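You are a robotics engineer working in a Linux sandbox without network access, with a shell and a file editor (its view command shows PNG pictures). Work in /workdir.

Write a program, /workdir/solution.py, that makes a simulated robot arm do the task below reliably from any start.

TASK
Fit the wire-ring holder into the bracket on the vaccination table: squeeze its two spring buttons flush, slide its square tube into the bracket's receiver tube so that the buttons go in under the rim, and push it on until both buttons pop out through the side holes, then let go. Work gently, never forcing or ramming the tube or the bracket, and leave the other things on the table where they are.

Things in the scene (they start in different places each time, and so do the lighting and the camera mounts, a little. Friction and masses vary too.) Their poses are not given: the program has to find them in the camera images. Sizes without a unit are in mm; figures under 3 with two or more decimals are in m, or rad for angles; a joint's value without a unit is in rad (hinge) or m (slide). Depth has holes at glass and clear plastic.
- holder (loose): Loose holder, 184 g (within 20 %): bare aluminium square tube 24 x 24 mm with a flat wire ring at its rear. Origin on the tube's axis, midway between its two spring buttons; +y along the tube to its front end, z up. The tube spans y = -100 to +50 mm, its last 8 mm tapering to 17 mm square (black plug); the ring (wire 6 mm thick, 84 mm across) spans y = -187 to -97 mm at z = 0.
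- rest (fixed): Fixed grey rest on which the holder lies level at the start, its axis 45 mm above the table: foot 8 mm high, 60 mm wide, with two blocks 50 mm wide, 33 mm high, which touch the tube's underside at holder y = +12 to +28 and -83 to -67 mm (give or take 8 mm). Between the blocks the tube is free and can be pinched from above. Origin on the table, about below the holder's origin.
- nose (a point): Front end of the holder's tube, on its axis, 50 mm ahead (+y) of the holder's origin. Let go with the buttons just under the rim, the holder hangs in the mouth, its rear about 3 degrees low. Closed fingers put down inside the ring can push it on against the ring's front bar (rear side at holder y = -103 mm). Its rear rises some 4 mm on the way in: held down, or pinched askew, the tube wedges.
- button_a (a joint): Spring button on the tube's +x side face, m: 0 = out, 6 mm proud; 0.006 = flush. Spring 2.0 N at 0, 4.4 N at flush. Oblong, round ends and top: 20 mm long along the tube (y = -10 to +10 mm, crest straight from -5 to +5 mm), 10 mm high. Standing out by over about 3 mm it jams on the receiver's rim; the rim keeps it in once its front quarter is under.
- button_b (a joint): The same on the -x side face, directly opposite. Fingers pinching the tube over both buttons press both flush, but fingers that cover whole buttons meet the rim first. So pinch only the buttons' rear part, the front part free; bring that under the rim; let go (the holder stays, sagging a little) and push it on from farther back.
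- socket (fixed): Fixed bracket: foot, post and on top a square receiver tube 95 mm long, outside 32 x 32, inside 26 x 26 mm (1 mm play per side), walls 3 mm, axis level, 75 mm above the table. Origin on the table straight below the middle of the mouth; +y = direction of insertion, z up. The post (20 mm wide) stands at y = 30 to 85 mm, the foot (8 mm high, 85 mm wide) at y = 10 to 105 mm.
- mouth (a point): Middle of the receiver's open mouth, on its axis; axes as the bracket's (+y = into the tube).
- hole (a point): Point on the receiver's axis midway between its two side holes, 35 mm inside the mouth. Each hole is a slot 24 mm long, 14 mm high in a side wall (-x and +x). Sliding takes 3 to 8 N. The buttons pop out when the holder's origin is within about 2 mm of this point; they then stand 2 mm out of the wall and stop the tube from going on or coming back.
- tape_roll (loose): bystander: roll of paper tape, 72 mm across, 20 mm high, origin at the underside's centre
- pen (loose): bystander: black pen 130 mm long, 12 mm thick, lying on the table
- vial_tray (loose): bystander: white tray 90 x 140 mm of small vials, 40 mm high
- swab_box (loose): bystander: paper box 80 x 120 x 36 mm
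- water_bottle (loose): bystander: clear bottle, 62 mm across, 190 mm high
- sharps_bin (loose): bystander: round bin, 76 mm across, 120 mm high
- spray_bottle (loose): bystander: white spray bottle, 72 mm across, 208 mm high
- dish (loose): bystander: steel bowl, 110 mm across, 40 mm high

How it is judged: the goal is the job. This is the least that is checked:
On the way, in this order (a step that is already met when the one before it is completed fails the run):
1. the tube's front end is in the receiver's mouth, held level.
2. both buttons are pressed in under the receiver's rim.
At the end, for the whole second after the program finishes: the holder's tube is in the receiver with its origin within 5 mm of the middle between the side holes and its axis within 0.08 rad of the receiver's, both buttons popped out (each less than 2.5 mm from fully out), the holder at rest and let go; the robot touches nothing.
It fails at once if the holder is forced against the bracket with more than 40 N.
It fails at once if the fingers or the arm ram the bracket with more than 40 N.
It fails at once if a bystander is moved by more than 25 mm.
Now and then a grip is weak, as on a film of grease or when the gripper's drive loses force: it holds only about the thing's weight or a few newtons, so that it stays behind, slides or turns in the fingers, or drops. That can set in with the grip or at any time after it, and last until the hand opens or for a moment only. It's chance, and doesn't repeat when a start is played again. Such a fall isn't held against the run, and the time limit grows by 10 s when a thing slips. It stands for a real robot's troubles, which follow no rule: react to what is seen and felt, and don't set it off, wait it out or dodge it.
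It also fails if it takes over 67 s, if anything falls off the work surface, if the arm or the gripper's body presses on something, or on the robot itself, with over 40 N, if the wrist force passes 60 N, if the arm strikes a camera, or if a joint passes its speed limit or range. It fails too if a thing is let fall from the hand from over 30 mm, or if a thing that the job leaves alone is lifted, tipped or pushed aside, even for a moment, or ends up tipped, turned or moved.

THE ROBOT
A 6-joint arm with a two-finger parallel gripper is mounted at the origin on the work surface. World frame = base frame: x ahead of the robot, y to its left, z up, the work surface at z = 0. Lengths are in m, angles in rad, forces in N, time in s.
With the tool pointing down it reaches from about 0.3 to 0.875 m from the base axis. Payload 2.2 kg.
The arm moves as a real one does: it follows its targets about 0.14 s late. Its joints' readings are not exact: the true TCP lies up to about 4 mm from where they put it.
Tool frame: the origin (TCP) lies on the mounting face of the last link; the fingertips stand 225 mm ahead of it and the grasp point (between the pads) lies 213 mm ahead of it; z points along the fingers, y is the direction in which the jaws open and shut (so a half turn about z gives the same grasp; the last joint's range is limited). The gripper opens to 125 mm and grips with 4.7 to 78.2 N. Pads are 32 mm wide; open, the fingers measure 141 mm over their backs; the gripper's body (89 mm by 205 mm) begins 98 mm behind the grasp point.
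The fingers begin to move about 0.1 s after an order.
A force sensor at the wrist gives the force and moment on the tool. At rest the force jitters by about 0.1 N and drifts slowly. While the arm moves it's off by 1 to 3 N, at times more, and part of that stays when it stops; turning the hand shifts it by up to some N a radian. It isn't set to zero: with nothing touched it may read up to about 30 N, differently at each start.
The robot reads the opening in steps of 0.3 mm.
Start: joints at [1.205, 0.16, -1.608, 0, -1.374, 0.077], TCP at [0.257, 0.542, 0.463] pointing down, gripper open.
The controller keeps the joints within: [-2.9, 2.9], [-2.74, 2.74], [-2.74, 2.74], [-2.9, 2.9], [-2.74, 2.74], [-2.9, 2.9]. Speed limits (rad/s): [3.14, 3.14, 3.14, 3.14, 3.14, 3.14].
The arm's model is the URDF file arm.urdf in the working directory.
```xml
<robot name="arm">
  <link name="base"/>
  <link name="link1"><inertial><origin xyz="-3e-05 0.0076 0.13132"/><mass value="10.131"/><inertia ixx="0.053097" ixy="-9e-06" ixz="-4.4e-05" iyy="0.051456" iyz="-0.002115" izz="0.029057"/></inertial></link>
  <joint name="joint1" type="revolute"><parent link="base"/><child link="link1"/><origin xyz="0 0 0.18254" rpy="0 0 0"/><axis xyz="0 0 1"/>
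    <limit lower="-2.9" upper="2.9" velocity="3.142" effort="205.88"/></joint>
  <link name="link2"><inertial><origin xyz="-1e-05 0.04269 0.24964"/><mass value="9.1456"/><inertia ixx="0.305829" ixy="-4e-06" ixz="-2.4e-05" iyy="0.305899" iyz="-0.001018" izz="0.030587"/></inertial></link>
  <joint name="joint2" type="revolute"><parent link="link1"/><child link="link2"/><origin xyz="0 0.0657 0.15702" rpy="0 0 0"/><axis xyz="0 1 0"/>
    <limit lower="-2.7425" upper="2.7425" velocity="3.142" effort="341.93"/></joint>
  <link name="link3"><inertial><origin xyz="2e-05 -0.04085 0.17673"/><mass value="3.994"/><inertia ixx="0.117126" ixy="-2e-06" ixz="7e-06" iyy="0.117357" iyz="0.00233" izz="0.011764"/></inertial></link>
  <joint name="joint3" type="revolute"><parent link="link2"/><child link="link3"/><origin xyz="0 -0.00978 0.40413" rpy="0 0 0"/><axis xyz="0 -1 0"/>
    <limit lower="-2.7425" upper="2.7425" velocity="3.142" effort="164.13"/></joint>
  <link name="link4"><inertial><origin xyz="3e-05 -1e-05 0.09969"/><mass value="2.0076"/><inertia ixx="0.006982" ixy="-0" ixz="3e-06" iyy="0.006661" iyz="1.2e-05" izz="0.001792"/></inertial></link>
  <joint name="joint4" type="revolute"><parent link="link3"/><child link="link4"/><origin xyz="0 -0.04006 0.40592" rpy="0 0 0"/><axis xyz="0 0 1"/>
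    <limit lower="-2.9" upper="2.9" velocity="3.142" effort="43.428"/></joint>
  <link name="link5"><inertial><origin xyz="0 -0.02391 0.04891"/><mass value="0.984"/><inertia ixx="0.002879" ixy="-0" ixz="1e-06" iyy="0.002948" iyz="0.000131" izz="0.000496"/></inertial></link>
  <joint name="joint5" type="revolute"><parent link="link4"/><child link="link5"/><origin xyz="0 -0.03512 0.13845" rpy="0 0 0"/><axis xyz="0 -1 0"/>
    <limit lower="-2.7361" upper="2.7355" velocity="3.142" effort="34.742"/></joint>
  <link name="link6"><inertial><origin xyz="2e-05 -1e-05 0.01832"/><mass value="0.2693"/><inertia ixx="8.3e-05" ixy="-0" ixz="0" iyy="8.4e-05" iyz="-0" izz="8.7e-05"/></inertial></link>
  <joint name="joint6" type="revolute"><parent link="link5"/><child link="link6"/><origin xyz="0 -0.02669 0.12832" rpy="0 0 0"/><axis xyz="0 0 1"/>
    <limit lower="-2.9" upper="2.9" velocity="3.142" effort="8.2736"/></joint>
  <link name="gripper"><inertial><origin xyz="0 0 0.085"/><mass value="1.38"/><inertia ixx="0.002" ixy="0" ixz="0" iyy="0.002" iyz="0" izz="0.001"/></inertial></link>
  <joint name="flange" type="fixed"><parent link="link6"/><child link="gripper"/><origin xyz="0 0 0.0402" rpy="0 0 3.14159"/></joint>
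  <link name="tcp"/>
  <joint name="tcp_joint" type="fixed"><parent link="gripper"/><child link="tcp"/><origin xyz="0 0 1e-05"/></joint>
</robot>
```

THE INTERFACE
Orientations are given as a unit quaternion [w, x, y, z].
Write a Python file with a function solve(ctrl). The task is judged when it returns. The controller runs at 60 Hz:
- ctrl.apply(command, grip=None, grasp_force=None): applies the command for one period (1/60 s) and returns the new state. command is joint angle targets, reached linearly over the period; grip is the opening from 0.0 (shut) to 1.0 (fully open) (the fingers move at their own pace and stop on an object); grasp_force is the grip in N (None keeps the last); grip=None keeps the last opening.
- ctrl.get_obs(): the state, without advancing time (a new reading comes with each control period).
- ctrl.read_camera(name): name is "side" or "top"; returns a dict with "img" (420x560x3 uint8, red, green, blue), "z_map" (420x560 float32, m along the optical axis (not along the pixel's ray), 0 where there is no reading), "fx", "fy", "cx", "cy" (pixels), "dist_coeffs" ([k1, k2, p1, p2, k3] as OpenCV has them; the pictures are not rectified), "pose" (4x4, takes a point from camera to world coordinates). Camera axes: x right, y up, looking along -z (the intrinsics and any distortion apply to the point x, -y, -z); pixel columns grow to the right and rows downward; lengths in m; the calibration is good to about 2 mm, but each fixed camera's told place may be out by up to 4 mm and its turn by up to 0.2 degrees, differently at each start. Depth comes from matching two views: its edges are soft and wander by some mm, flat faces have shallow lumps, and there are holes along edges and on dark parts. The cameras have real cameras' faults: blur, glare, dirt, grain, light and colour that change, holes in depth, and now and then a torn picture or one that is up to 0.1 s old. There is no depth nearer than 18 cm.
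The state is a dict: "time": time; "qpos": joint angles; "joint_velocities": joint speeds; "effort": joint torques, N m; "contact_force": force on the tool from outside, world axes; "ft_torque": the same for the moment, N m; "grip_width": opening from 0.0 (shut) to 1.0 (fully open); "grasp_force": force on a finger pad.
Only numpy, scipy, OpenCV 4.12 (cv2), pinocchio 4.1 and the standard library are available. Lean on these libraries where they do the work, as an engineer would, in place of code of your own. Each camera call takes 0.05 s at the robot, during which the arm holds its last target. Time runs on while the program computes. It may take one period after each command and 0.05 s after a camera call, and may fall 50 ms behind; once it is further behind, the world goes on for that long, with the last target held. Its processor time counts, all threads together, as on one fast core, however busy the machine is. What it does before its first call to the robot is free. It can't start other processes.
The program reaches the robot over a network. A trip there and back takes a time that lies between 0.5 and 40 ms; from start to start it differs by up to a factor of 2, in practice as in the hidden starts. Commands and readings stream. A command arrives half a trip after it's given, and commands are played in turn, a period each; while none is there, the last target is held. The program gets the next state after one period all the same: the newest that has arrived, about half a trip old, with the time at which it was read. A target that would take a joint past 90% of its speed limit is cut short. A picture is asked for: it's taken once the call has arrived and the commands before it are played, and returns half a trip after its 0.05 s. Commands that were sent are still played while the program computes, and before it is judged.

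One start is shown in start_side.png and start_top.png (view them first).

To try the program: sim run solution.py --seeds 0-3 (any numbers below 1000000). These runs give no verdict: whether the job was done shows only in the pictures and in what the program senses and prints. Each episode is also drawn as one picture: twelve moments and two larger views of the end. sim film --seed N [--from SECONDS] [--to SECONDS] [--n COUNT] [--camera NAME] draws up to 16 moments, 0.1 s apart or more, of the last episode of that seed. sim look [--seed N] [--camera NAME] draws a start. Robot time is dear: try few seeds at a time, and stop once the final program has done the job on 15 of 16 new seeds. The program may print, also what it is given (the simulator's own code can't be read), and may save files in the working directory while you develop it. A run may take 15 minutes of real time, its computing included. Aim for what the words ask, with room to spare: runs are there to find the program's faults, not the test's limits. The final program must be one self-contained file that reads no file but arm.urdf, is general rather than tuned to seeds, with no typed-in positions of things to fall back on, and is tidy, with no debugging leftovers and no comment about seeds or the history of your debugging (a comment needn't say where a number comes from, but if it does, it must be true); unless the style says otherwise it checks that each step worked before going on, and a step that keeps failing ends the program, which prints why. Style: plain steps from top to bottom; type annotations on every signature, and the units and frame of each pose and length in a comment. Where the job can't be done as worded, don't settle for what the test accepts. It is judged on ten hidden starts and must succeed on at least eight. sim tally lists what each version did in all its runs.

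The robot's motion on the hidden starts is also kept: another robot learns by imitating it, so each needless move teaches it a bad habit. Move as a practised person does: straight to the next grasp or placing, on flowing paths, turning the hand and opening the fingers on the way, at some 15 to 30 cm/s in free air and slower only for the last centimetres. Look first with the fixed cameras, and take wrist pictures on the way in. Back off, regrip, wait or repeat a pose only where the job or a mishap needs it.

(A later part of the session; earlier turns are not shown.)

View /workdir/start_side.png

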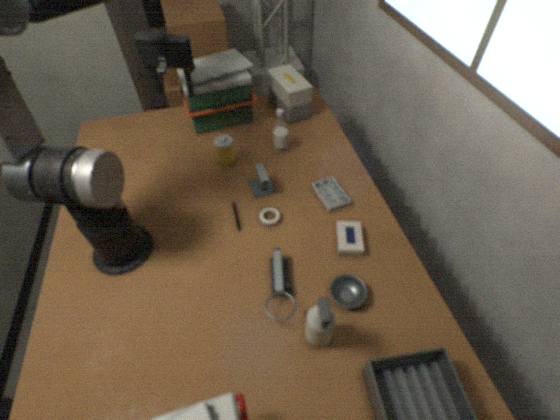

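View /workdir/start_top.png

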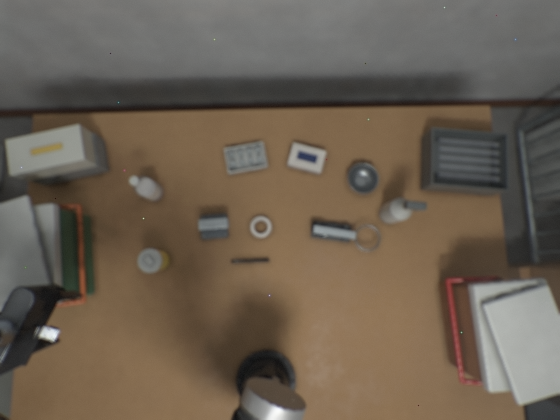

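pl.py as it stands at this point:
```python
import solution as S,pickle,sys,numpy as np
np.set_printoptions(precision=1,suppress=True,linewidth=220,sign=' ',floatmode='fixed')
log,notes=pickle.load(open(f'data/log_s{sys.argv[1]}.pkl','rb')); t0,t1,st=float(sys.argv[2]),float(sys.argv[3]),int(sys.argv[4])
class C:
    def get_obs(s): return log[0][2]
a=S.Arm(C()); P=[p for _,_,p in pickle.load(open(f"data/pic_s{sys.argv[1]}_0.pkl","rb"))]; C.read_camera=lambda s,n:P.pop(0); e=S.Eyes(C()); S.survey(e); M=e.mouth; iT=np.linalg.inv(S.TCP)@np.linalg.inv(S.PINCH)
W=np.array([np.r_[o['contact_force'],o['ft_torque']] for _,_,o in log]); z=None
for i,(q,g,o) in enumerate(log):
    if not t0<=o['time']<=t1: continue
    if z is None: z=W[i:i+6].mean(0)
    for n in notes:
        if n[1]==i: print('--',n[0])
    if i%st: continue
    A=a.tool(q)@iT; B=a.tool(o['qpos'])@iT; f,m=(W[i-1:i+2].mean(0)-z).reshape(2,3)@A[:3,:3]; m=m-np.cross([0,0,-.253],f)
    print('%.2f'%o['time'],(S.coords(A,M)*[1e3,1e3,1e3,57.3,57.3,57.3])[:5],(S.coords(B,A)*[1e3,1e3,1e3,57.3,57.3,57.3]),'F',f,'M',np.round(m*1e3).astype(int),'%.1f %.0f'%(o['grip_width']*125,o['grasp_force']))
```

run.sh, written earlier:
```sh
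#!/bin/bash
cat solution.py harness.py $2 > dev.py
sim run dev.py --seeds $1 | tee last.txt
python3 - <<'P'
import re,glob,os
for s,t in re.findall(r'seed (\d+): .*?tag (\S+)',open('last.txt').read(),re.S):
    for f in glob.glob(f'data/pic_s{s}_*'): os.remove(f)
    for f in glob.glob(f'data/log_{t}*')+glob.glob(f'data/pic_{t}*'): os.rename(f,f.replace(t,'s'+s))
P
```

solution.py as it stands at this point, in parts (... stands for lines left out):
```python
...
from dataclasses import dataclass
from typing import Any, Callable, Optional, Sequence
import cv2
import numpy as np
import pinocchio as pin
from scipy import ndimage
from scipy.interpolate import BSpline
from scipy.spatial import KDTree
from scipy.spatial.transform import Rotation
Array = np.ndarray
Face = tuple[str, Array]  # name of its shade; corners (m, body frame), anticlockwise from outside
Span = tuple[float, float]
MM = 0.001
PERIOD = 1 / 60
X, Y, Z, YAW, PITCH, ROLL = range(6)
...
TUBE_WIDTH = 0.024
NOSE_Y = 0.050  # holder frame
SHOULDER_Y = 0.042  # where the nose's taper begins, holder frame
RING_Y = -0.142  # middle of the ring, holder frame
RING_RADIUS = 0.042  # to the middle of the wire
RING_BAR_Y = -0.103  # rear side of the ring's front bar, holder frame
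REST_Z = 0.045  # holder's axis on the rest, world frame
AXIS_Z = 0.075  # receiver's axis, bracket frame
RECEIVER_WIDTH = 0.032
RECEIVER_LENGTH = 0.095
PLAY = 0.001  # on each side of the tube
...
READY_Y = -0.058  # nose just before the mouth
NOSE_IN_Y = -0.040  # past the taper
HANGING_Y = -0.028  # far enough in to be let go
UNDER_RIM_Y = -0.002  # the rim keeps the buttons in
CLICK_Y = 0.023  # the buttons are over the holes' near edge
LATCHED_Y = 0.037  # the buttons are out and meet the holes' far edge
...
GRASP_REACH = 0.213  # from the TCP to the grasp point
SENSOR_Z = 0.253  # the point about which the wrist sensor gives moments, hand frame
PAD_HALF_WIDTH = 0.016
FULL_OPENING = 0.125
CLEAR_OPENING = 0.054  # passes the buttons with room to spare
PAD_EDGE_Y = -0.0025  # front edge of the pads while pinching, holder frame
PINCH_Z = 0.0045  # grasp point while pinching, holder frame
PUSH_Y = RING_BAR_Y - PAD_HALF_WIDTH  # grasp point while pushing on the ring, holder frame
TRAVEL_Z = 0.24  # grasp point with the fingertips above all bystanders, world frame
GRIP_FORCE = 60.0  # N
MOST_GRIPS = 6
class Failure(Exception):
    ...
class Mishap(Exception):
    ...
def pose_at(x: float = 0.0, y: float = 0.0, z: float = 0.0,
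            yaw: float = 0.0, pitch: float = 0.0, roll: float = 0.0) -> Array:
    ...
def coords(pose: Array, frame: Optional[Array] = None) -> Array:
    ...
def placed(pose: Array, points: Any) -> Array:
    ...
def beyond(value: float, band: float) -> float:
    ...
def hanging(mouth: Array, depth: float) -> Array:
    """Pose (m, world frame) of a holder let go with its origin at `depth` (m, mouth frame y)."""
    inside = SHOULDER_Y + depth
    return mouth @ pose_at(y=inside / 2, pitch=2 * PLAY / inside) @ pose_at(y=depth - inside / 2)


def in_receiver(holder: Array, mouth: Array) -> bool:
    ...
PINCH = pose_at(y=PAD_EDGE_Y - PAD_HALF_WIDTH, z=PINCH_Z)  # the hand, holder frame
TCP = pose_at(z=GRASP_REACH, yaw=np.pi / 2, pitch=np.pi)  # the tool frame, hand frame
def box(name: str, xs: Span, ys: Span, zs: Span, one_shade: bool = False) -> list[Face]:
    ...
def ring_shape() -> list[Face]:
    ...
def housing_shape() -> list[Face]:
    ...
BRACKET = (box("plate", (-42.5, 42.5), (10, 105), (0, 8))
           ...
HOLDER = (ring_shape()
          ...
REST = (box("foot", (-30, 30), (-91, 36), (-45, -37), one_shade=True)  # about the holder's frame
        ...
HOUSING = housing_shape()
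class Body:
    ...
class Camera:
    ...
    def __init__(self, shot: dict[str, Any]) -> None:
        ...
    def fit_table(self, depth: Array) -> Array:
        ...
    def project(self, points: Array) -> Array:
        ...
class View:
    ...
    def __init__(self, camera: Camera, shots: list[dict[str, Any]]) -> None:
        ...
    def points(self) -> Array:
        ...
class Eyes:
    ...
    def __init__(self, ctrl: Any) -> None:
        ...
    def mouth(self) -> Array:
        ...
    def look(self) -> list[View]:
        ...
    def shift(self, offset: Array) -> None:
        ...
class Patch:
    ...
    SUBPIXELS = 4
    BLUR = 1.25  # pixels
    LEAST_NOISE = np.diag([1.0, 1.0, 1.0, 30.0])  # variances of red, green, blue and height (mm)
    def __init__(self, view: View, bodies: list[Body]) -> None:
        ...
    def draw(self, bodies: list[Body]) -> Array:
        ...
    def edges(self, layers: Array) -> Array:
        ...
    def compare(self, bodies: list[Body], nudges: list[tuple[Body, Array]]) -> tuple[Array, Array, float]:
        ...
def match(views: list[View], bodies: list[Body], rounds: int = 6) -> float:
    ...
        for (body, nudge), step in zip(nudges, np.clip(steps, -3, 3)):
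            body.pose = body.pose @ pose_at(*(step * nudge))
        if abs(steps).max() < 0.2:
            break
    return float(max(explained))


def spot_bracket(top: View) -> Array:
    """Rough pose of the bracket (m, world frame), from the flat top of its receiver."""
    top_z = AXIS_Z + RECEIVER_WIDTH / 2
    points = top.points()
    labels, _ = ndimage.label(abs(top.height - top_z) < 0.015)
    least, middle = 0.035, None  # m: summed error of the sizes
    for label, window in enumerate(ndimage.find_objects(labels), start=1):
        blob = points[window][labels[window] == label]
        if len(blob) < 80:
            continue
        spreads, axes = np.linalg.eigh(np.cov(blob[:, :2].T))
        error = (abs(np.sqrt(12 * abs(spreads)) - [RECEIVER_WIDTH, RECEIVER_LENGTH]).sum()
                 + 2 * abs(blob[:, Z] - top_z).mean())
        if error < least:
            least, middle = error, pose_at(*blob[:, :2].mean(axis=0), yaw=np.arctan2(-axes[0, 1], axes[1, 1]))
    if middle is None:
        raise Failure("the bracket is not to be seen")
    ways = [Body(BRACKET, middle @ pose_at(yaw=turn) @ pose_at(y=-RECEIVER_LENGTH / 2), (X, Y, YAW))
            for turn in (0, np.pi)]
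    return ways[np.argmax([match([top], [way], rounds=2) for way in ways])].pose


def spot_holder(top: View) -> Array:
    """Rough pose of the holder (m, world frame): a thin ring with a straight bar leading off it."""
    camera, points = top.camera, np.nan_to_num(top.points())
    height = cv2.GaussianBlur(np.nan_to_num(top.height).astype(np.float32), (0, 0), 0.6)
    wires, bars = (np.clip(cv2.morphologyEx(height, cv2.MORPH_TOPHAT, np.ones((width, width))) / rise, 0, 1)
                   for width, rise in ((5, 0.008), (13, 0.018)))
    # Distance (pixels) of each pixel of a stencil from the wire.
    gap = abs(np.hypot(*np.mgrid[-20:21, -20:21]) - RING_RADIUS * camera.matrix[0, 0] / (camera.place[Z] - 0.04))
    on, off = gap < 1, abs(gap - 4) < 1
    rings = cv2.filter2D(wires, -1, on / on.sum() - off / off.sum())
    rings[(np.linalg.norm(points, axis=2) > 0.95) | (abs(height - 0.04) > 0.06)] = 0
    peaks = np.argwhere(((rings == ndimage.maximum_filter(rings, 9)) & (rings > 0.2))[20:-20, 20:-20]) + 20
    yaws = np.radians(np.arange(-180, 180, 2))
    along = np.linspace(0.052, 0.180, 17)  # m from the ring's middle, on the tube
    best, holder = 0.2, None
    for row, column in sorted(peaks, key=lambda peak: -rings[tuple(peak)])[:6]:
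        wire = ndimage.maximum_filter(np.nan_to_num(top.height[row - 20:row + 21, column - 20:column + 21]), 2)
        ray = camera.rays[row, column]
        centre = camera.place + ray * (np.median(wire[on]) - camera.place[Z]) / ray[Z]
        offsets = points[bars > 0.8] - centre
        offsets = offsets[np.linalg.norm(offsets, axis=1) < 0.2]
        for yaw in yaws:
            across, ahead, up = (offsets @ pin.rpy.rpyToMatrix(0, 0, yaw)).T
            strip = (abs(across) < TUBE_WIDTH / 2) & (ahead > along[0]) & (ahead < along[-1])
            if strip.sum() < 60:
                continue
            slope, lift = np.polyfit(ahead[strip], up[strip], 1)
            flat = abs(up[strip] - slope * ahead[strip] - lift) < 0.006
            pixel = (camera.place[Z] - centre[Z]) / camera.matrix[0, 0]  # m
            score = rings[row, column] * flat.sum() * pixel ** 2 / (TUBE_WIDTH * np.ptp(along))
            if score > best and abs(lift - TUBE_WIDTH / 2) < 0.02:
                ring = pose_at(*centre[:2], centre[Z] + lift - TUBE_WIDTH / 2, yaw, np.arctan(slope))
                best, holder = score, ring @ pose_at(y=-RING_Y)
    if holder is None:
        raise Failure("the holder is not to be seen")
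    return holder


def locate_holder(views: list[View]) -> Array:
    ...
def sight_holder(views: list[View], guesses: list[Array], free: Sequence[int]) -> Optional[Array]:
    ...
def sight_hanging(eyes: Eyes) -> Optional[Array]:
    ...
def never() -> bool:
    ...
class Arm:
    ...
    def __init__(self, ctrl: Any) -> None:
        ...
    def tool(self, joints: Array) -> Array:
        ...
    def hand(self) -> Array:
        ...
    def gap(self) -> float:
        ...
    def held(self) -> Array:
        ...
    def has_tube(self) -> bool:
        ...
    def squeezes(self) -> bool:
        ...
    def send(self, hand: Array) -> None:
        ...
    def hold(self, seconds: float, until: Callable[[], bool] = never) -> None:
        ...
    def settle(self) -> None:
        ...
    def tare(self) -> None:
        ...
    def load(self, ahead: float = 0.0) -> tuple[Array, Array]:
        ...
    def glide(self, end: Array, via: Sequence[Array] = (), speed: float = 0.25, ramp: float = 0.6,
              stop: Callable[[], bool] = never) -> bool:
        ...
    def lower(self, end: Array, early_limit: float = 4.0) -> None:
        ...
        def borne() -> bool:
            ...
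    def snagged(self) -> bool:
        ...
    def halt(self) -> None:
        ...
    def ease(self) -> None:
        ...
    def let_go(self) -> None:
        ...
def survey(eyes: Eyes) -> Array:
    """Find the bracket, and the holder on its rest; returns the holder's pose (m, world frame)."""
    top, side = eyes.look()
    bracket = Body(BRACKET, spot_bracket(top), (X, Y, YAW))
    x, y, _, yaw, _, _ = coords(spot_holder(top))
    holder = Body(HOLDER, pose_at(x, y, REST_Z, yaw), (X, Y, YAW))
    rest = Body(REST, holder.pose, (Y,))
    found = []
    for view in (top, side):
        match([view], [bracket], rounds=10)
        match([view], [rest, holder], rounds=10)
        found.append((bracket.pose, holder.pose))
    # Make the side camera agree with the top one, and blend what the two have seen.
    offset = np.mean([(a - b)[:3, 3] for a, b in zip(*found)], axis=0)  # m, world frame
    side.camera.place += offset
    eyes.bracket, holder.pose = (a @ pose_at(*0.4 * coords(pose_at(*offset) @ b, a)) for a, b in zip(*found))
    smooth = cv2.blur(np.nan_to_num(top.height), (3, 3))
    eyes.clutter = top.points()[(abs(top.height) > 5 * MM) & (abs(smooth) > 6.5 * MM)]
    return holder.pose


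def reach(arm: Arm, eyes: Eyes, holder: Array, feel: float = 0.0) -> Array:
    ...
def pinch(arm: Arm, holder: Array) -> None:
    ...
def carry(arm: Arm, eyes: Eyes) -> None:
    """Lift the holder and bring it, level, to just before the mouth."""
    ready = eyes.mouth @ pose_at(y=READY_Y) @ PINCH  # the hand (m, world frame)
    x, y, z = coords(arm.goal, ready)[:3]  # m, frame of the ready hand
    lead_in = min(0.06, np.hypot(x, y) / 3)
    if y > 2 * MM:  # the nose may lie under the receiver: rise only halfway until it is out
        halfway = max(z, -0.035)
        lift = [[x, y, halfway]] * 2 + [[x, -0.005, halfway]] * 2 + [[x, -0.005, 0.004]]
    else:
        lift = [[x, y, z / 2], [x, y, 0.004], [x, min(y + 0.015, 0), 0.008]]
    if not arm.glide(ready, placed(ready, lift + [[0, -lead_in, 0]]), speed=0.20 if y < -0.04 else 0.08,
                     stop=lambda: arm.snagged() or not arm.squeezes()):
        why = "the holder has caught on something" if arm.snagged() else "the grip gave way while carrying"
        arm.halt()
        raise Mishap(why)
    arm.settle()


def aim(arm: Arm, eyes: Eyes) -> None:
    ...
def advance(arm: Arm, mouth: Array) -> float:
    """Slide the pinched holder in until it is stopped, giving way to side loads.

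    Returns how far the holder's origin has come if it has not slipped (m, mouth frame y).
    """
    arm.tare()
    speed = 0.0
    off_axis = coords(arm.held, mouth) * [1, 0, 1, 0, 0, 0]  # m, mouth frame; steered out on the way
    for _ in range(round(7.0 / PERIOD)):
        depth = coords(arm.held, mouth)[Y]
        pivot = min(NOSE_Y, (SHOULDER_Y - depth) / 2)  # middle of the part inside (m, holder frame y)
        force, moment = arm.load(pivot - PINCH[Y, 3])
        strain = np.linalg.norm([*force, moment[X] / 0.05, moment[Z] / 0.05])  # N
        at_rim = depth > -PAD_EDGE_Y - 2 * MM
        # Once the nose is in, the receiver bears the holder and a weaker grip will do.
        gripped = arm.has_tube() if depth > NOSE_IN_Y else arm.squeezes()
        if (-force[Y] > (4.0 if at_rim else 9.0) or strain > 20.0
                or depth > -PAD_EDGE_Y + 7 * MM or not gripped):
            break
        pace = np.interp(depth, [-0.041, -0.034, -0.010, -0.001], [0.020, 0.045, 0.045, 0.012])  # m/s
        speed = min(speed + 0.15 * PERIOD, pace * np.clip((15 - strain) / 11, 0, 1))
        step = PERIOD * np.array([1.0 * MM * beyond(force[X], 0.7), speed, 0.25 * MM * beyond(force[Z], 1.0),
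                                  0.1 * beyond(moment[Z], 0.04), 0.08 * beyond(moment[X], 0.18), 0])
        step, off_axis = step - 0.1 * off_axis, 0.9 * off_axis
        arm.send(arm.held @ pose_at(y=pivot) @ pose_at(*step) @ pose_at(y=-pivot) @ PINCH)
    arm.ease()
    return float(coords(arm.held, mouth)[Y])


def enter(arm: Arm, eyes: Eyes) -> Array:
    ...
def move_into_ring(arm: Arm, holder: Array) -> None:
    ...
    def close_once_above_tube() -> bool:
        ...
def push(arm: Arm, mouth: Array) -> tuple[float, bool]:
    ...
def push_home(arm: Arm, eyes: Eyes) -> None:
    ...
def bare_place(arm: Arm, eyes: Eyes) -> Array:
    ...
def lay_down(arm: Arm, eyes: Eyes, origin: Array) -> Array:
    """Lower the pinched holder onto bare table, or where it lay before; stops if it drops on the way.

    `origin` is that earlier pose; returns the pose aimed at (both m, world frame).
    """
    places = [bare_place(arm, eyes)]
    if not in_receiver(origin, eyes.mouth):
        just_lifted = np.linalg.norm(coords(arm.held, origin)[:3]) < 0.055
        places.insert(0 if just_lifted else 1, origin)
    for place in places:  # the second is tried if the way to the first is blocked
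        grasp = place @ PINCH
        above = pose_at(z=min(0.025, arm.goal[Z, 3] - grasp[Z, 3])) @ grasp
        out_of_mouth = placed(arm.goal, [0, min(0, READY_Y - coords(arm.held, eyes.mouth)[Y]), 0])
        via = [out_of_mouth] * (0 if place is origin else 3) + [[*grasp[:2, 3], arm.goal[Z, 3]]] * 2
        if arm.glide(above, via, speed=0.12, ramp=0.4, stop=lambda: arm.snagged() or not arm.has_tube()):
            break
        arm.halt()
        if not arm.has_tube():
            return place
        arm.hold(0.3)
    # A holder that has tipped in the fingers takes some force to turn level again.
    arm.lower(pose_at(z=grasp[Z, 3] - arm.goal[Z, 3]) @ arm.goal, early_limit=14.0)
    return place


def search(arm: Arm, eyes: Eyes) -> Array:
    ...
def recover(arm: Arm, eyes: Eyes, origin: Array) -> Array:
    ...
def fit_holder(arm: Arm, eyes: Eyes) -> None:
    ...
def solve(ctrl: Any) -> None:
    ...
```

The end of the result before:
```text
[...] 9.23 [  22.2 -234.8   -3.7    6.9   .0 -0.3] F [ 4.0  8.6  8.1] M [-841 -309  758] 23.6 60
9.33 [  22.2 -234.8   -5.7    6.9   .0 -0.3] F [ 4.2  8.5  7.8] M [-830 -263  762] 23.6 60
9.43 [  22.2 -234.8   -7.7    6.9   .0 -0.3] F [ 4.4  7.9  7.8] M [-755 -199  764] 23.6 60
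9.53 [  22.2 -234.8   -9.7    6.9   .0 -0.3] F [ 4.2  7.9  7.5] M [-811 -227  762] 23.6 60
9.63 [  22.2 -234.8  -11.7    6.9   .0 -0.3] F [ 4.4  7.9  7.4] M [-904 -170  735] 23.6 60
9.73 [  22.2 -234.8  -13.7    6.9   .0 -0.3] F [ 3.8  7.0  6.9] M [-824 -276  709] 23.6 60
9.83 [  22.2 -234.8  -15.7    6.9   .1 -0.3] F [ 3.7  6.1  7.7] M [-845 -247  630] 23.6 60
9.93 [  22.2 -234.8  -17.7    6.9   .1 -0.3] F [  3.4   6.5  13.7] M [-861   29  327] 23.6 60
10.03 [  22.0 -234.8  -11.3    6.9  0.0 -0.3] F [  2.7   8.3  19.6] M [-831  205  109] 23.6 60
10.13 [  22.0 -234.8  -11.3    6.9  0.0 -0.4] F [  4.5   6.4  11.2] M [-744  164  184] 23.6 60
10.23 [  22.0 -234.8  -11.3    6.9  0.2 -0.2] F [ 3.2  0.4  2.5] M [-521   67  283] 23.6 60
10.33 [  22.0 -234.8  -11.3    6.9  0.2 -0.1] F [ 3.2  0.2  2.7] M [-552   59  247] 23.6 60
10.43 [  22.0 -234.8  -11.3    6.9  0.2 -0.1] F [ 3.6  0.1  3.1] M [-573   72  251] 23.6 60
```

```bash
cd /workdir; python3 - <<'E'
s=open('solution.py').read()
def rep(a,b):
    global s
    assert s.count(a)==1,a
    s=s.replace(a,b)
rep("def spot_bracket(top: View)","def spot_bracket(top: View, side: View)")
rep("spot_bracket(top),","spot_bracket(top, side),")
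i=s.index("    ways = [Body(BRACKET"); j=s.index("def spot_holder")
s=s[:i]+'''    # Either end may be the mouth: take the way round that both views bear out best.
    ways = [middle @ pose_at(yaw=turn) @ pose_at(y=-RECEIVER_LENGTH / 2) for turn in (0, np.pi)]
    return max(ways, key=lambda way: sum(match([view], [Body(BRACKET, way, (X, Y))], rounds=4)
                                         for view in (top, side)))


'''+s[j:]
rep("np.interp(depth, [-0.041, -0.034, -0.010, -0.001], [0.020, 0.045, 0.045, 0.012])","np.interp(depth, [-0.041, -0.034, -0.018, -0.009, 0], [0.020, 0.045, 0.045, 0.022, 0.012])")
rep("via, speed=0.12, ramp=0.4","via, speed=0.08, ramp=0.4")
rep('''        why = "the holder has caught on something" if arm.snagged() else "the grip gave way while carrying"
        arm.halt()
        raise Mishap(why)
''','''        if arm.snagged():
            arm.halt()
            raise Mishap("the holder has caught on something")
        raise Mishap("the grip gave way while carrying")
''')
rep("np.linalg.norm(coords(arm.held, origin)[:3]) < 0.055","np.linalg.norm(coords(arm.hand, origin @ PINCH)[:3]) < 0.055")
rep('''    lead_in = min(0.06, np.hypot(x, y) / 3)''','''    lead_in = min(0.06, np.hypot(x, y) / 3)  # m''')
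rep('''    inside = SHOULDER_Y + depth''','''    inside = SHOULDER_Y + depth  # m of full-sized tube''')
rep('''        step = PERIOD * np.array([1.0''','''        # This period's move (m, rad) about the pivot, in the holder's axes.
        step = PERIOD * np.array([1.0''')
open('solution.py','w').write(s)
E
sed -n 1,125p solution.py; sim run solution.py --seeds 100-107 | grep -v -e printed
```

```text
"""Fit the wire-ring holder into the bracket until its spring buttons latch.

Lengths are in m, angles in rad, forces in N and times in s, unless marked mm.
A pose is a 4x4 matrix, in the world (base) frame unless its comment names another.
The holder and bracket frames are the task's: +y is the way in, z is up.
The hand frame lies at the grasp point, with x across the jaws and z up the fingers,
so that it is parallel to the holder's frame while the holder is pinched.
"""
from dataclasses import dataclass
from typing import Any, Callable, Optional, Sequence

import cv2
import numpy as np
import pinocchio as pin
from scipy import ndimage
from scipy.interpolate import BSpline
from scipy.spatial import KDTree
from scipy.spatial.transform import Rotation

Array = np.ndarray
Face = tuple[str, Array]  # name of its shade; corners (m, body frame), anticlockwise from outside
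Span = tuple[float, float]

MM = 0.001
PERIOD = 1 / 60
X, Y, Z, YAW, PITCH, ROLL = range(6)

# The parts (m).
TUBE_WIDTH = 0.024
NOSE_Y = 0.050  # holder frame
SHOULDER_Y = 0.042  # where the nose's taper begins, holder frame
RING_Y = -0.142  # middle of the ring, holder frame
RING_RADIUS = 0.042  # to the middle of the wire
RING_BAR_Y = -0.103  # rear side of the ring's front bar, holder frame
REST_Z = 0.045  # holder's axis on the rest, world frame
AXIS_Z = 0.075  # receiver's axis, bracket frame
RECEIVER_WIDTH = 0.032
RECEIVER_LENGTH = 0.095
PLAY = 0.001  # on each side of the tube

# Stations of the holder's origin on its way in (m, mouth frame y).
READY_Y = -0.058  # nose just before the mouth
NOSE_IN_Y = -0.040  # past the taper
HANGING_Y = -0.028  # far enough in to be let go
UNDER_RIM_Y = -0.002  # the rim keeps the buttons in
CLICK_Y = 0.023  # the buttons are over the holes' near edge
LATCHED_Y = 0.037  # the buttons are out and meet the holes' far edge

# The hand (m).
GRASP_REACH = 0.213  # from the TCP to the grasp point
SENSOR_Z = 0.253  # the point about which the wrist sensor gives moments, hand frame
PAD_HALF_WIDTH = 0.016
FULL_OPENING = 0.125
CLEAR_OPENING = 0.054  # passes the buttons with room to spare
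PAD_EDGE_Y = -0.0025  # front edge of the pads while pinching, holder frame
PINCH_Z = 0.0045  # grasp point while pinching, holder frame
PUSH_Y = RING_BAR_Y - PAD_HALF_WIDTH  # grasp point while pushing on the ring, holder frame
TRAVEL_Z = 0.24  # grasp point with the fingertips above all bystanders, world frame

GRIP_FORCE = 60.0  # N
MOST_GRIPS = 6


class Failure(Exception):
    """The job cannot be carried on."""


class Mishap(Exception):
    """A step went wrong in a way that a fresh grip can mend."""


# ---------------------------------------------------------------- poses

def pose_at(x: float = 0.0, y: float = 0.0, z: float = 0.0,
            yaw: float = 0.0, pitch: float = 0.0, roll: float = 0.0) -> Array:
    """Pose from a place (m) and turns (rad) about z, the new x and the new y."""
    pose = np.eye(4)
    pose[:3, :3] = Rotation.from_euler("ZXY", [yaw, pitch, roll]).as_matrix()
    pose[:3, 3] = x, y, z
    return pose


def coords(pose: Array, frame: Optional[Array] = None) -> Array:
    """x, y, z (m), yaw, pitch, roll (rad) of a pose, in the world or in the given frame."""
    if frame is not None:
        pose = np.linalg.solve(frame, pose)
    return np.r_[pose[:3, 3], Rotation.from_matrix(pose[:3, :3]).as_euler("ZXY")]


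def placed(pose: Array, points: Any) -> Array:
    """Points (m) taken from the pose's frame to the world frame."""
    return np.asarray(points) @ pose[:3, :3].T + pose[:3, 3]


def beyond(value: float, band: float) -> float:
    """The part of a value that lies outside a dead band about zero."""
    return value - float(np.clip(value, -band, band))


def hanging(mouth: Array, depth: float) -> Array:
    """Pose (m, world frame) of a holder let go with its origin at `depth` (m, mouth frame y)."""
    inside = SHOULDER_Y + depth  # m of full-sized tube
    return mouth @ pose_at(y=inside / 2, pitch=2 * PLAY / inside) @ pose_at(y=depth - inside / 2)


def in_receiver(holder: Array, mouth: Array) -> bool:
    """Whether a holder in this pose (m, world frame) is far enough in to hang by itself."""
    x, y, z = coords(holder, mouth)[:3]
    return bool(y > HANGING_Y and np.hypot(x, z) < 0.012)


PINCH = pose_at(y=PAD_EDGE_Y - PAD_HALF_WIDTH, z=PINCH_Z)  # the hand, holder frame
TCP = pose_at(z=GRASP_REACH, yaw=np.pi / 2, pitch=np.pi)  # the tool frame, hand frame


# ---------------------------------------------------------------- shapes

def box(name: str, xs: Span, ys: Span, zs: Span, one_shade: bool = False) -> list[Face]:
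    """Faces of a box whose spans are given in mm, body frame."""
    corners = np.array([[x, y, z] for x in xs for y in ys for z in zs]) * MM
    sides = [[0, 1, 3, 2], [4, 6, 7, 5], [0, 4, 5, 1], [2, 3, 7, 6], [0, 2, 6, 4], [1, 5, 7, 3]]
    return [(name if one_shade else f"{name}{i}", corners[side]) for i, side in enumerate(sides)]


def ring_shape() -> list[Face]:
seed 100: ran (18.63 s, 0.38 s of it while the program computed)
  peaks (forces smoothed over 0.04 s; joint_speed as a share of its limit): {'wrist_N': 6.9, 'joint_speed': 0.36}
    The holder is home (39 mm in by feel, 38 mm by eye); the buttons' click was felt.
seed 101: ran (18.18 s, 0.38 s of it while the program computed)
  peaks (forces smoothed over 0.04 s; joint_speed as a share of its limit): {'wrist_N': 6.38, 'joint_speed': 0.31}
    The holder is home (39 mm in by feel, 41 mm by eye); the buttons' click was felt.
seed 102: ran (18.67 s, 0.42 s of it while the program computed)
  peaks (forces smoothed over 0.04 s; joint_speed as a share of its limit): {'wrist_N': 6.82, 'joint_speed': 0.32}
    The holder is home (38 mm in by feel, 41 mm by eye); the buttons' click was felt.
seed 103: ran (18.39 s, 0.35 s of it while the program computed)
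  peaks (forces smoothed over 0.04 s; joint_speed as a share of its limit): {'wrist_N': 7.86, 'joint_speed': 0.34}
    The holder is home (37 mm in by feel, 39 mm by eye); the buttons' click was felt.
seed 104: ran (18.45 s, 0.25 s of it while the program computed)
  peaks (forces smoothed over 0.04 s; joint_speed as a share of its limit): {'wrist_N': 6.79, 'joint_speed': 0.31}
    The holder is home (39 mm in by feel, 42 mm by eye); the buttons' click was felt.
seed 105: ran (22.28 s, 0.38 s of it while the program computed)
  peaks (forces smoothed over 0.04 s; joint_speed as a share of its limit): {'wrist_N': 12.16, 'joint_speed': 0.33}
    Taking a fresh grip: the grip gave way while carrying.
    The holder is home (40 mm in by feel, 40 mm by eye); the buttons' click was felt.
seed 106: ran (18.71 s, 0.33 s of it while the program computed)
  peaks (forces smoothed over 0.04 s; joint_speed as a share of its limit): {'wrist_N': 6.8, 'joint_speed': 0.26}
    The holder is home (39 mm in by feel, 40 mm by eye); the buttons' click was felt.
seed 107: ran (24.9 s, 0.33 s of it while the program computed)
  peaks (forces smoothed over 0.04 s; joint_speed as a share of its limit): {'wrist_N': 12.55, 'joint_speed': 0.31}
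    The nose has met the rim: aiming beside that spot.
    The nose has met the rim: aiming beside that spot.
    Taking a fresh grip: the buttons are not under the rim.
    The holder is home (40 mm in by feel, 42 mm by eye); the buttons' click was felt.
seed 100 drawn, picture: /workdir/pics/film_48_100.png
seed 101 drawn, picture: /workdir/pics/film_48_101.png
seed 102 drawn, picture: /workdir/pics/film_48_102.png
seed 103 drawn, picture: /workdir/pics/film_48_103.png
seed 104 drawn, picture: /workdir/pics/film_48_104.png
seed 105 drawn, picture: /workdir/pics/film_48_105.png
seed 106 drawn, picture: /workdir/pics/film_48_106.png
seed 107 drawn, picture: /workdir/pics/film_48_107.png
8 run
```

View /workdir/pics/film_48_107.png

```bash
cd /workdir; sed "s/WHEN/999/;s/DUR/0/;s/KIND/none/" fault.tpl > fault.py; ./run.sh 107 fault.py; python3 pl.py 107 7.6 12 10 | cut -c1-36,60-; sim run solution.py --seeds 108-115 | grep -v -e printed
```

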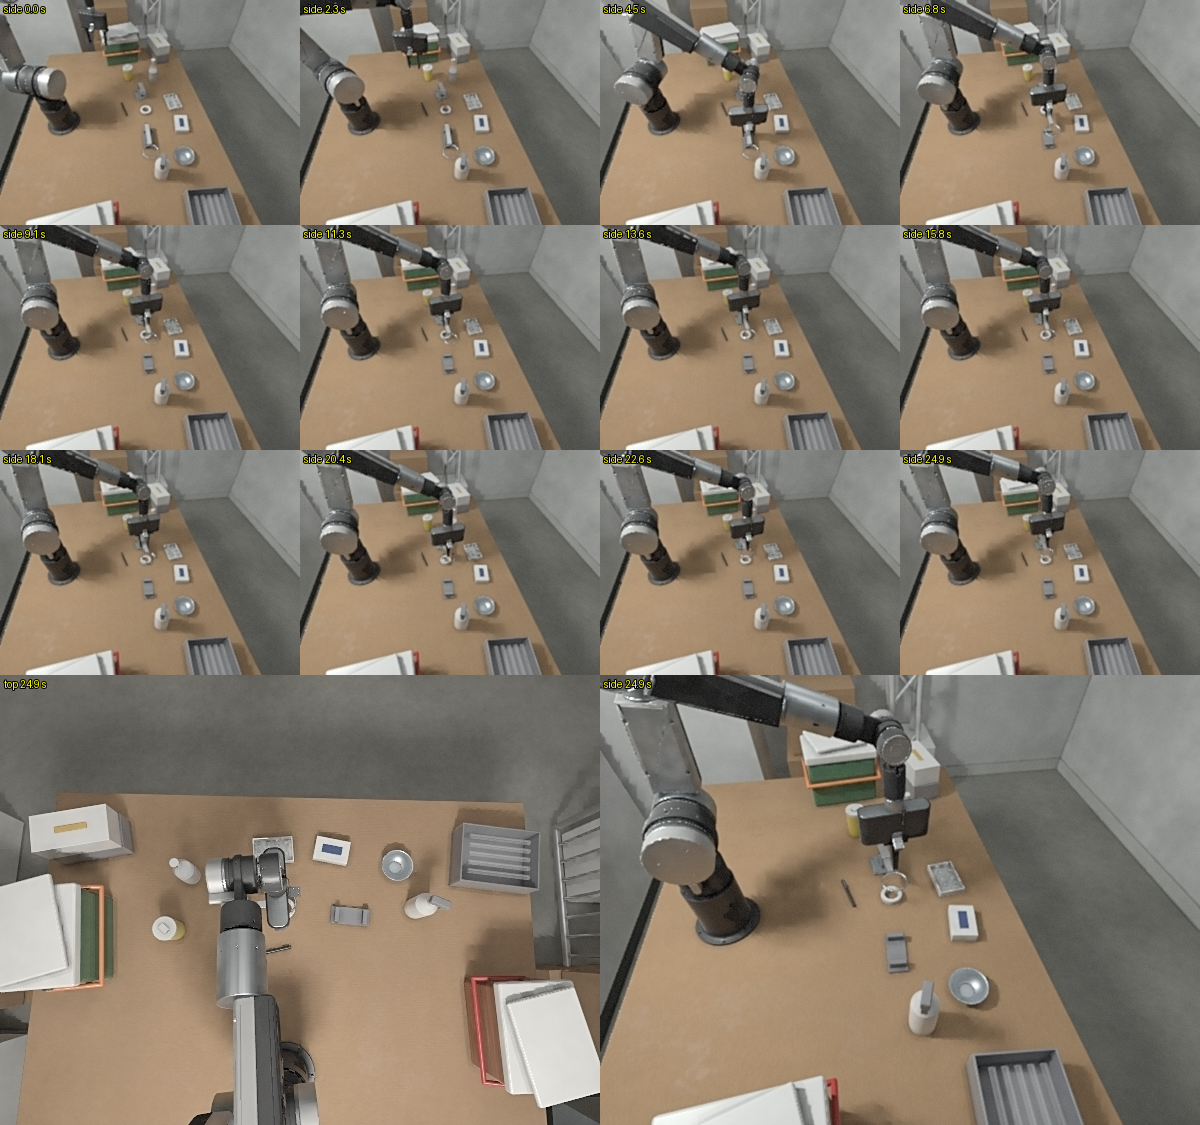

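```text
seed 107: ran (22.32 s, 1.15 s of it while the program computed)
  peaks (forces smoothed over 0.04 s; joint_speed as a share of its limit): {'wrist_N': 7.03, 'joint_speed': 0.31}
  printed:
    The holder is home (40 mm in by feel, 41 mm by eye); the buttons' click was felt.
    19.9 CHECK -0.4 37.7 -0.0 -0.5 1.5 0.0 | -1.1 37.4 -0.0 -0.5 1.5 0.0
    19.9 CHECK -2.3 37.6 1.2 0.6 0.1 0.0 | -2.8 37.5 1.2 0.6 0.1 0.0
    tag 0.39112 t 19.9
seed 107 drawn, picture: /workdir/pics/film_49_107.png
1 run
8.11 [ -1.1 -54.5   0.0   0.0   0.0]0.0  0.0] F [ 0.1 -1.1  0.3] M [ 169   17    0] 23.9 60
8.28 [ -0.8 -53.0  -0.0   0.0   0.0]0.0  0.0] F [-0.2 -1.1  0.3] M [161 -51   1] 23.9 60
8.44 [ -0.7 -49.7  -0.0   0.0   0.0]0.0 -0.0] F [ 0.2 -1.4  0.4] M [ 248   33    0] 23.9 60
8.61 [ -0.6 -46.3  -0.0   0.0   0.0]0.0 -0.0] F [-0.2 -0.7 -0.2] M [116 -52 -11] 23.9 60
8.78 [ -0.6 -43.0  -0.0  -0.0   0.0]0.0 -0.0] F [-0.0 -1.0  0.2] M [176  -9 -12] 23.9 60
8.94 [ -0.6 -39.7  -0.0  -0.0   0.0]0.0 -0.0] F [-0.0 -0.9  0.1] M [154  -2   6] 23.9 60
9.11 [ -0.6 -36.2  -0.0   0.0   0.0]0.0 -0.0] F [-0.1 -0.8  0.1] M [108 -15   4] 23.9 60
9.28 [ -0.6 -30.9  -0.0  -0.0   0.0]0.0 -0.0] F [-0.3 -1.0 -0.2] M [137 -32  16] 23.9 60
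9.44 [ -0.6 -23.4  -0.0  -0.0   0.0]0.0 -0.0] F [-0.1 -1.0  0.3] M [ 139   17   12] 23.9 60
9.61 [ -0.6 -15.9  -0.0  -0.0   0.0]0.0 -0.0] F [ 0.2 -1.2 -0.1] M [ 236   47    3] 23.9 60
9.78 [-0.6 -9.3 -0.0 -0.0  0.0] [-0.0.0] F [-0.0 -1.0 -0.1] M [ 176    5    0] 23.9 60
9.94 [-0.6 -4.9 -0.0 -0.0  0.0] [-0.0.0] F [-0.3 -0.7  0.0] M [124 -64   9] 23.9 60
10.11 [-0.6 -1.6 -0.0 -0.0  0.0] [-0-0.0] F [ 0.0 -0.9  0.1] M [151 -12   7] 23.9 60
10.28 [-0.6  1.1 -0.0 -0.0  0.0] [ 0-0.0] F [-0.2 -1.0  0.0] M [175 -52  -4] 23.9 60
10.44 [-0.6  3.3 -0.0 -0.0  0.0] [ 0-0.0] F [-0.6 -1.0 -0.0] M [ 160 -109  -10] 23.9 60
10.61 [-0.6  5.3 -0.0 -0.0  0.0] [ 0-0.0] F [-0.5 -1.1 -0.1] M [177 -47  -1] 23.9 60
10.78 [-0.6  7.3 -0.0 -0.0  0.0] [ 0-0.0] F [-0.2 -0.8  0.4] M [113 -12  15] 23.9 60
10.94 [-0.6  9.3 -0.0 -0.0  0.0] [ 0-0.0] F [-0.0 -1.1  0.5] M [ 187   21    0] 23.9 60
11.11 [-0.6 11.3 -0.0 -0.0  0.0] [ 0-0.0] F [ 0.0 -3.2 -0.0] M [139 -38  40] 23.9 61
11.28 [-0.6  8.5 -0.0  0.0  0.0] [ 0 0.0] F [ 0.4 -6.4 -0.1] M [ 156   22   81] 23.9 64
11.79 [-0.6  8.5 -0.0  0.0  0.0] [-0 0.0] F [-0.2 -0.8  1.4] M [107 -29   5] 31.3 0
11.96 [-0.6  7.8  1.1  0.0  0.0] [-0 0.0] F [-0.5 -0.7  1.7] M [ 82 -85   1] 53.0 0
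seed 108: ran (18.32 s, 0.27 s of it while the program computed)
  peaks (forces smoothed over 0.04 s; joint_speed as a share of its limit): {'wrist_N': 7.56, 'joint_speed': 0.29}
    The holder is home (37 mm in by feel, 41 mm by eye); the buttons' click was felt.
seed 109: ran (18.82 s, 0.36 s of it while the program computed)
  peaks (forces smoothed over 0.04 s; joint_speed as a share of its limit): {'wrist_N': 6.73, 'joint_speed': 0.32}
    The holder is home (39 mm in by feel, 42 mm by eye); the buttons' click was felt.
seed 110: ran (18.38 s, 0.35 s of it while the program computed)
  peaks (forces smoothed over 0.04 s; joint_speed as a share of its limit): {'wrist_N': 6.82, 'joint_speed': 0.35}
    The holder is home (40 mm in by feel, 41 mm by eye); the buttons' click was felt.
seed 111: ran (18.69 s, 0.31 s of it while the program computed)
  peaks (forces smoothed over 0.04 s; joint_speed as a share of its limit): {'wrist_N': 7.53, 'joint_speed': 0.38}
    The holder is home (39 mm in by feel, 41 mm by eye); the buttons' click was felt.
seed 112: ran (18.81 s, 0.4 s of it while the program computed)
  peaks (forces smoothed over 0.04 s; joint_speed as a share of its limit): {'wrist_N': 13.99, 'joint_speed': 0.3}
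    The holder is home (35 mm in by feel, 40 mm by eye); the buttons' click was felt.
seed 113: ran (18.16 s, 0.34 s of it while the program computed)
  peaks (forces smoothed over 0.04 s; joint_speed as a share of its limit): {'wrist_N': 7.21, 'joint_speed': 0.27}
    The holder is home (38 mm in by feel, 41 mm by eye); the buttons' click was felt.
seed 114: ran (18.35 s, 0.49 s of it while the program computed)
  peaks (forces smoothed over 0.04 s; joint_speed as a share of its limit): {'wrist_N': 7.03, 'joint_speed': 0.3}
    The holder is home (38 mm in by feel, 39 mm by eye); the buttons' click was felt.
seed 115: ran (18.74 s, 0.31 s of it while the program computed)
  peaks (forces smoothed over 0.04 s; joint_speed as a share of its limit): {'wrist_N': 7.23, 'joint_speed': 0.31}
    The holder is home (38 mm in by feel, 40 mm by eye); the buttons' click was felt.
seed 108 drawn, picture: /workdir/pics/film_57_108.png
seed 109 drawn, picture: /workdir/pics/film_57_109.png
seed 110 drawn, picture: /workdir/pics/film_57_110.png
seed 111 drawn, picture: /workdir/pics/film_57_111.png
seed 112 drawn, picture: /workdir/pics/film_57_112.png
seed 113 drawn, picture: /workdir/pics/film_57_113.png
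seed 114 drawn, picture: /workdir/pics/film_57_114.png
seed 115 drawn, picture: /workdir/pics/film_57_115.png
8 run
```

```bash
cd /workdir; python3 - <<'E'
import ast,re
s=open('solution.py').read(); t=ast.parse(s)
for n in ast.walk(t):
    if isinstance(n,ast.FunctionDef):
        if n.returns is None or any(a.annotation is None and a.arg!='self' for a in n.args.args): print('unannotated',n.name)
        if len(re.findall(r'\b'+n.name+r'\b',s))<2: print('unused',n.name)
print([w for w in set(re.findall(r'\b[A-Z_]{3,}\b',s)) if len(re.findall(r'\b'+w+r'\b',s))<2], re.findall(r'seed|pickle|open\(|note\(',s))
E
mkdir -p dev; for f in *.py *.sh *.tpl last.txt; do [ $f != solution.py ] && mv $f dev/; done; rm -rf data __pycache__; ls; sim tally | tail -30
```

```text
['ROLL', 'INTER_AREA', 'MORPH_TOPHAT'] []
arm.urdf
dev
pics
solution.py
start_side.png
start_top.png
versions 1-11: 30 runs
version 12, dev.py: 1 runs, on seeds 25; peak wrist force 9 N, highest fall 0 mm, largest shift of a thing to be left alone 0 mm
version 13, dev.py: 1 runs, on seeds 26; peak wrist force 12 N, highest fall 6 mm, largest shift of a thing to be left alone 0 mm
version 14, dev.py: 1 runs, on seeds 27; peak wrist force 7 N, highest fall 17 mm, largest shift of a thing to be left alone 2 mm
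version 15, dev.py: 1 runs, on seeds 28; peak wrist force 9 N, highest fall 0 mm, largest shift of a thing to be left alone 0 mm
version 16, dev.py: 1 runs, on seeds 30; peak wrist force 7 N, highest fall 0 mm, largest shift of a thing to be left alone 0 mm
version 17, dev.py: 1 runs, on seeds 31; peak wrist force 7 N, highest fall 10 mm, largest shift of a thing to be left alone 0 mm
version 18, dev.py: 1 runs, on seeds 32; peak wrist force 8 N, highest fall 3 mm, largest shift of a thing to be left alone 0 mm
version 19, dev.py: 1 runs, on seeds 33; peak wrist force 21 N, highest fall 4 mm, largest shift of a thing to be left alone 0 mm
version 20, dev.py: 1 runs, on seeds 33; peak wrist force 25 N, highest fall 0 mm, largest shift of a thing to be left alone 0 mm
version 21, dev.py: 1 runs, on seeds 34; peak wrist force 15 N, highest fall 0 mm, largest shift of a thing to be left alone 0 mm
version 22, solution.py as it stands: 16 runs, on seeds 100-115; peak wrist force 14 N, highest fall 1 mm, largest shift of a thing to be left alone 0 mm
version 23, dev.py: 1 runs, on seeds 107; peak wrist force 7 N, highest fall 0 mm, largest shift of a thing to be left alone 0 mm
```

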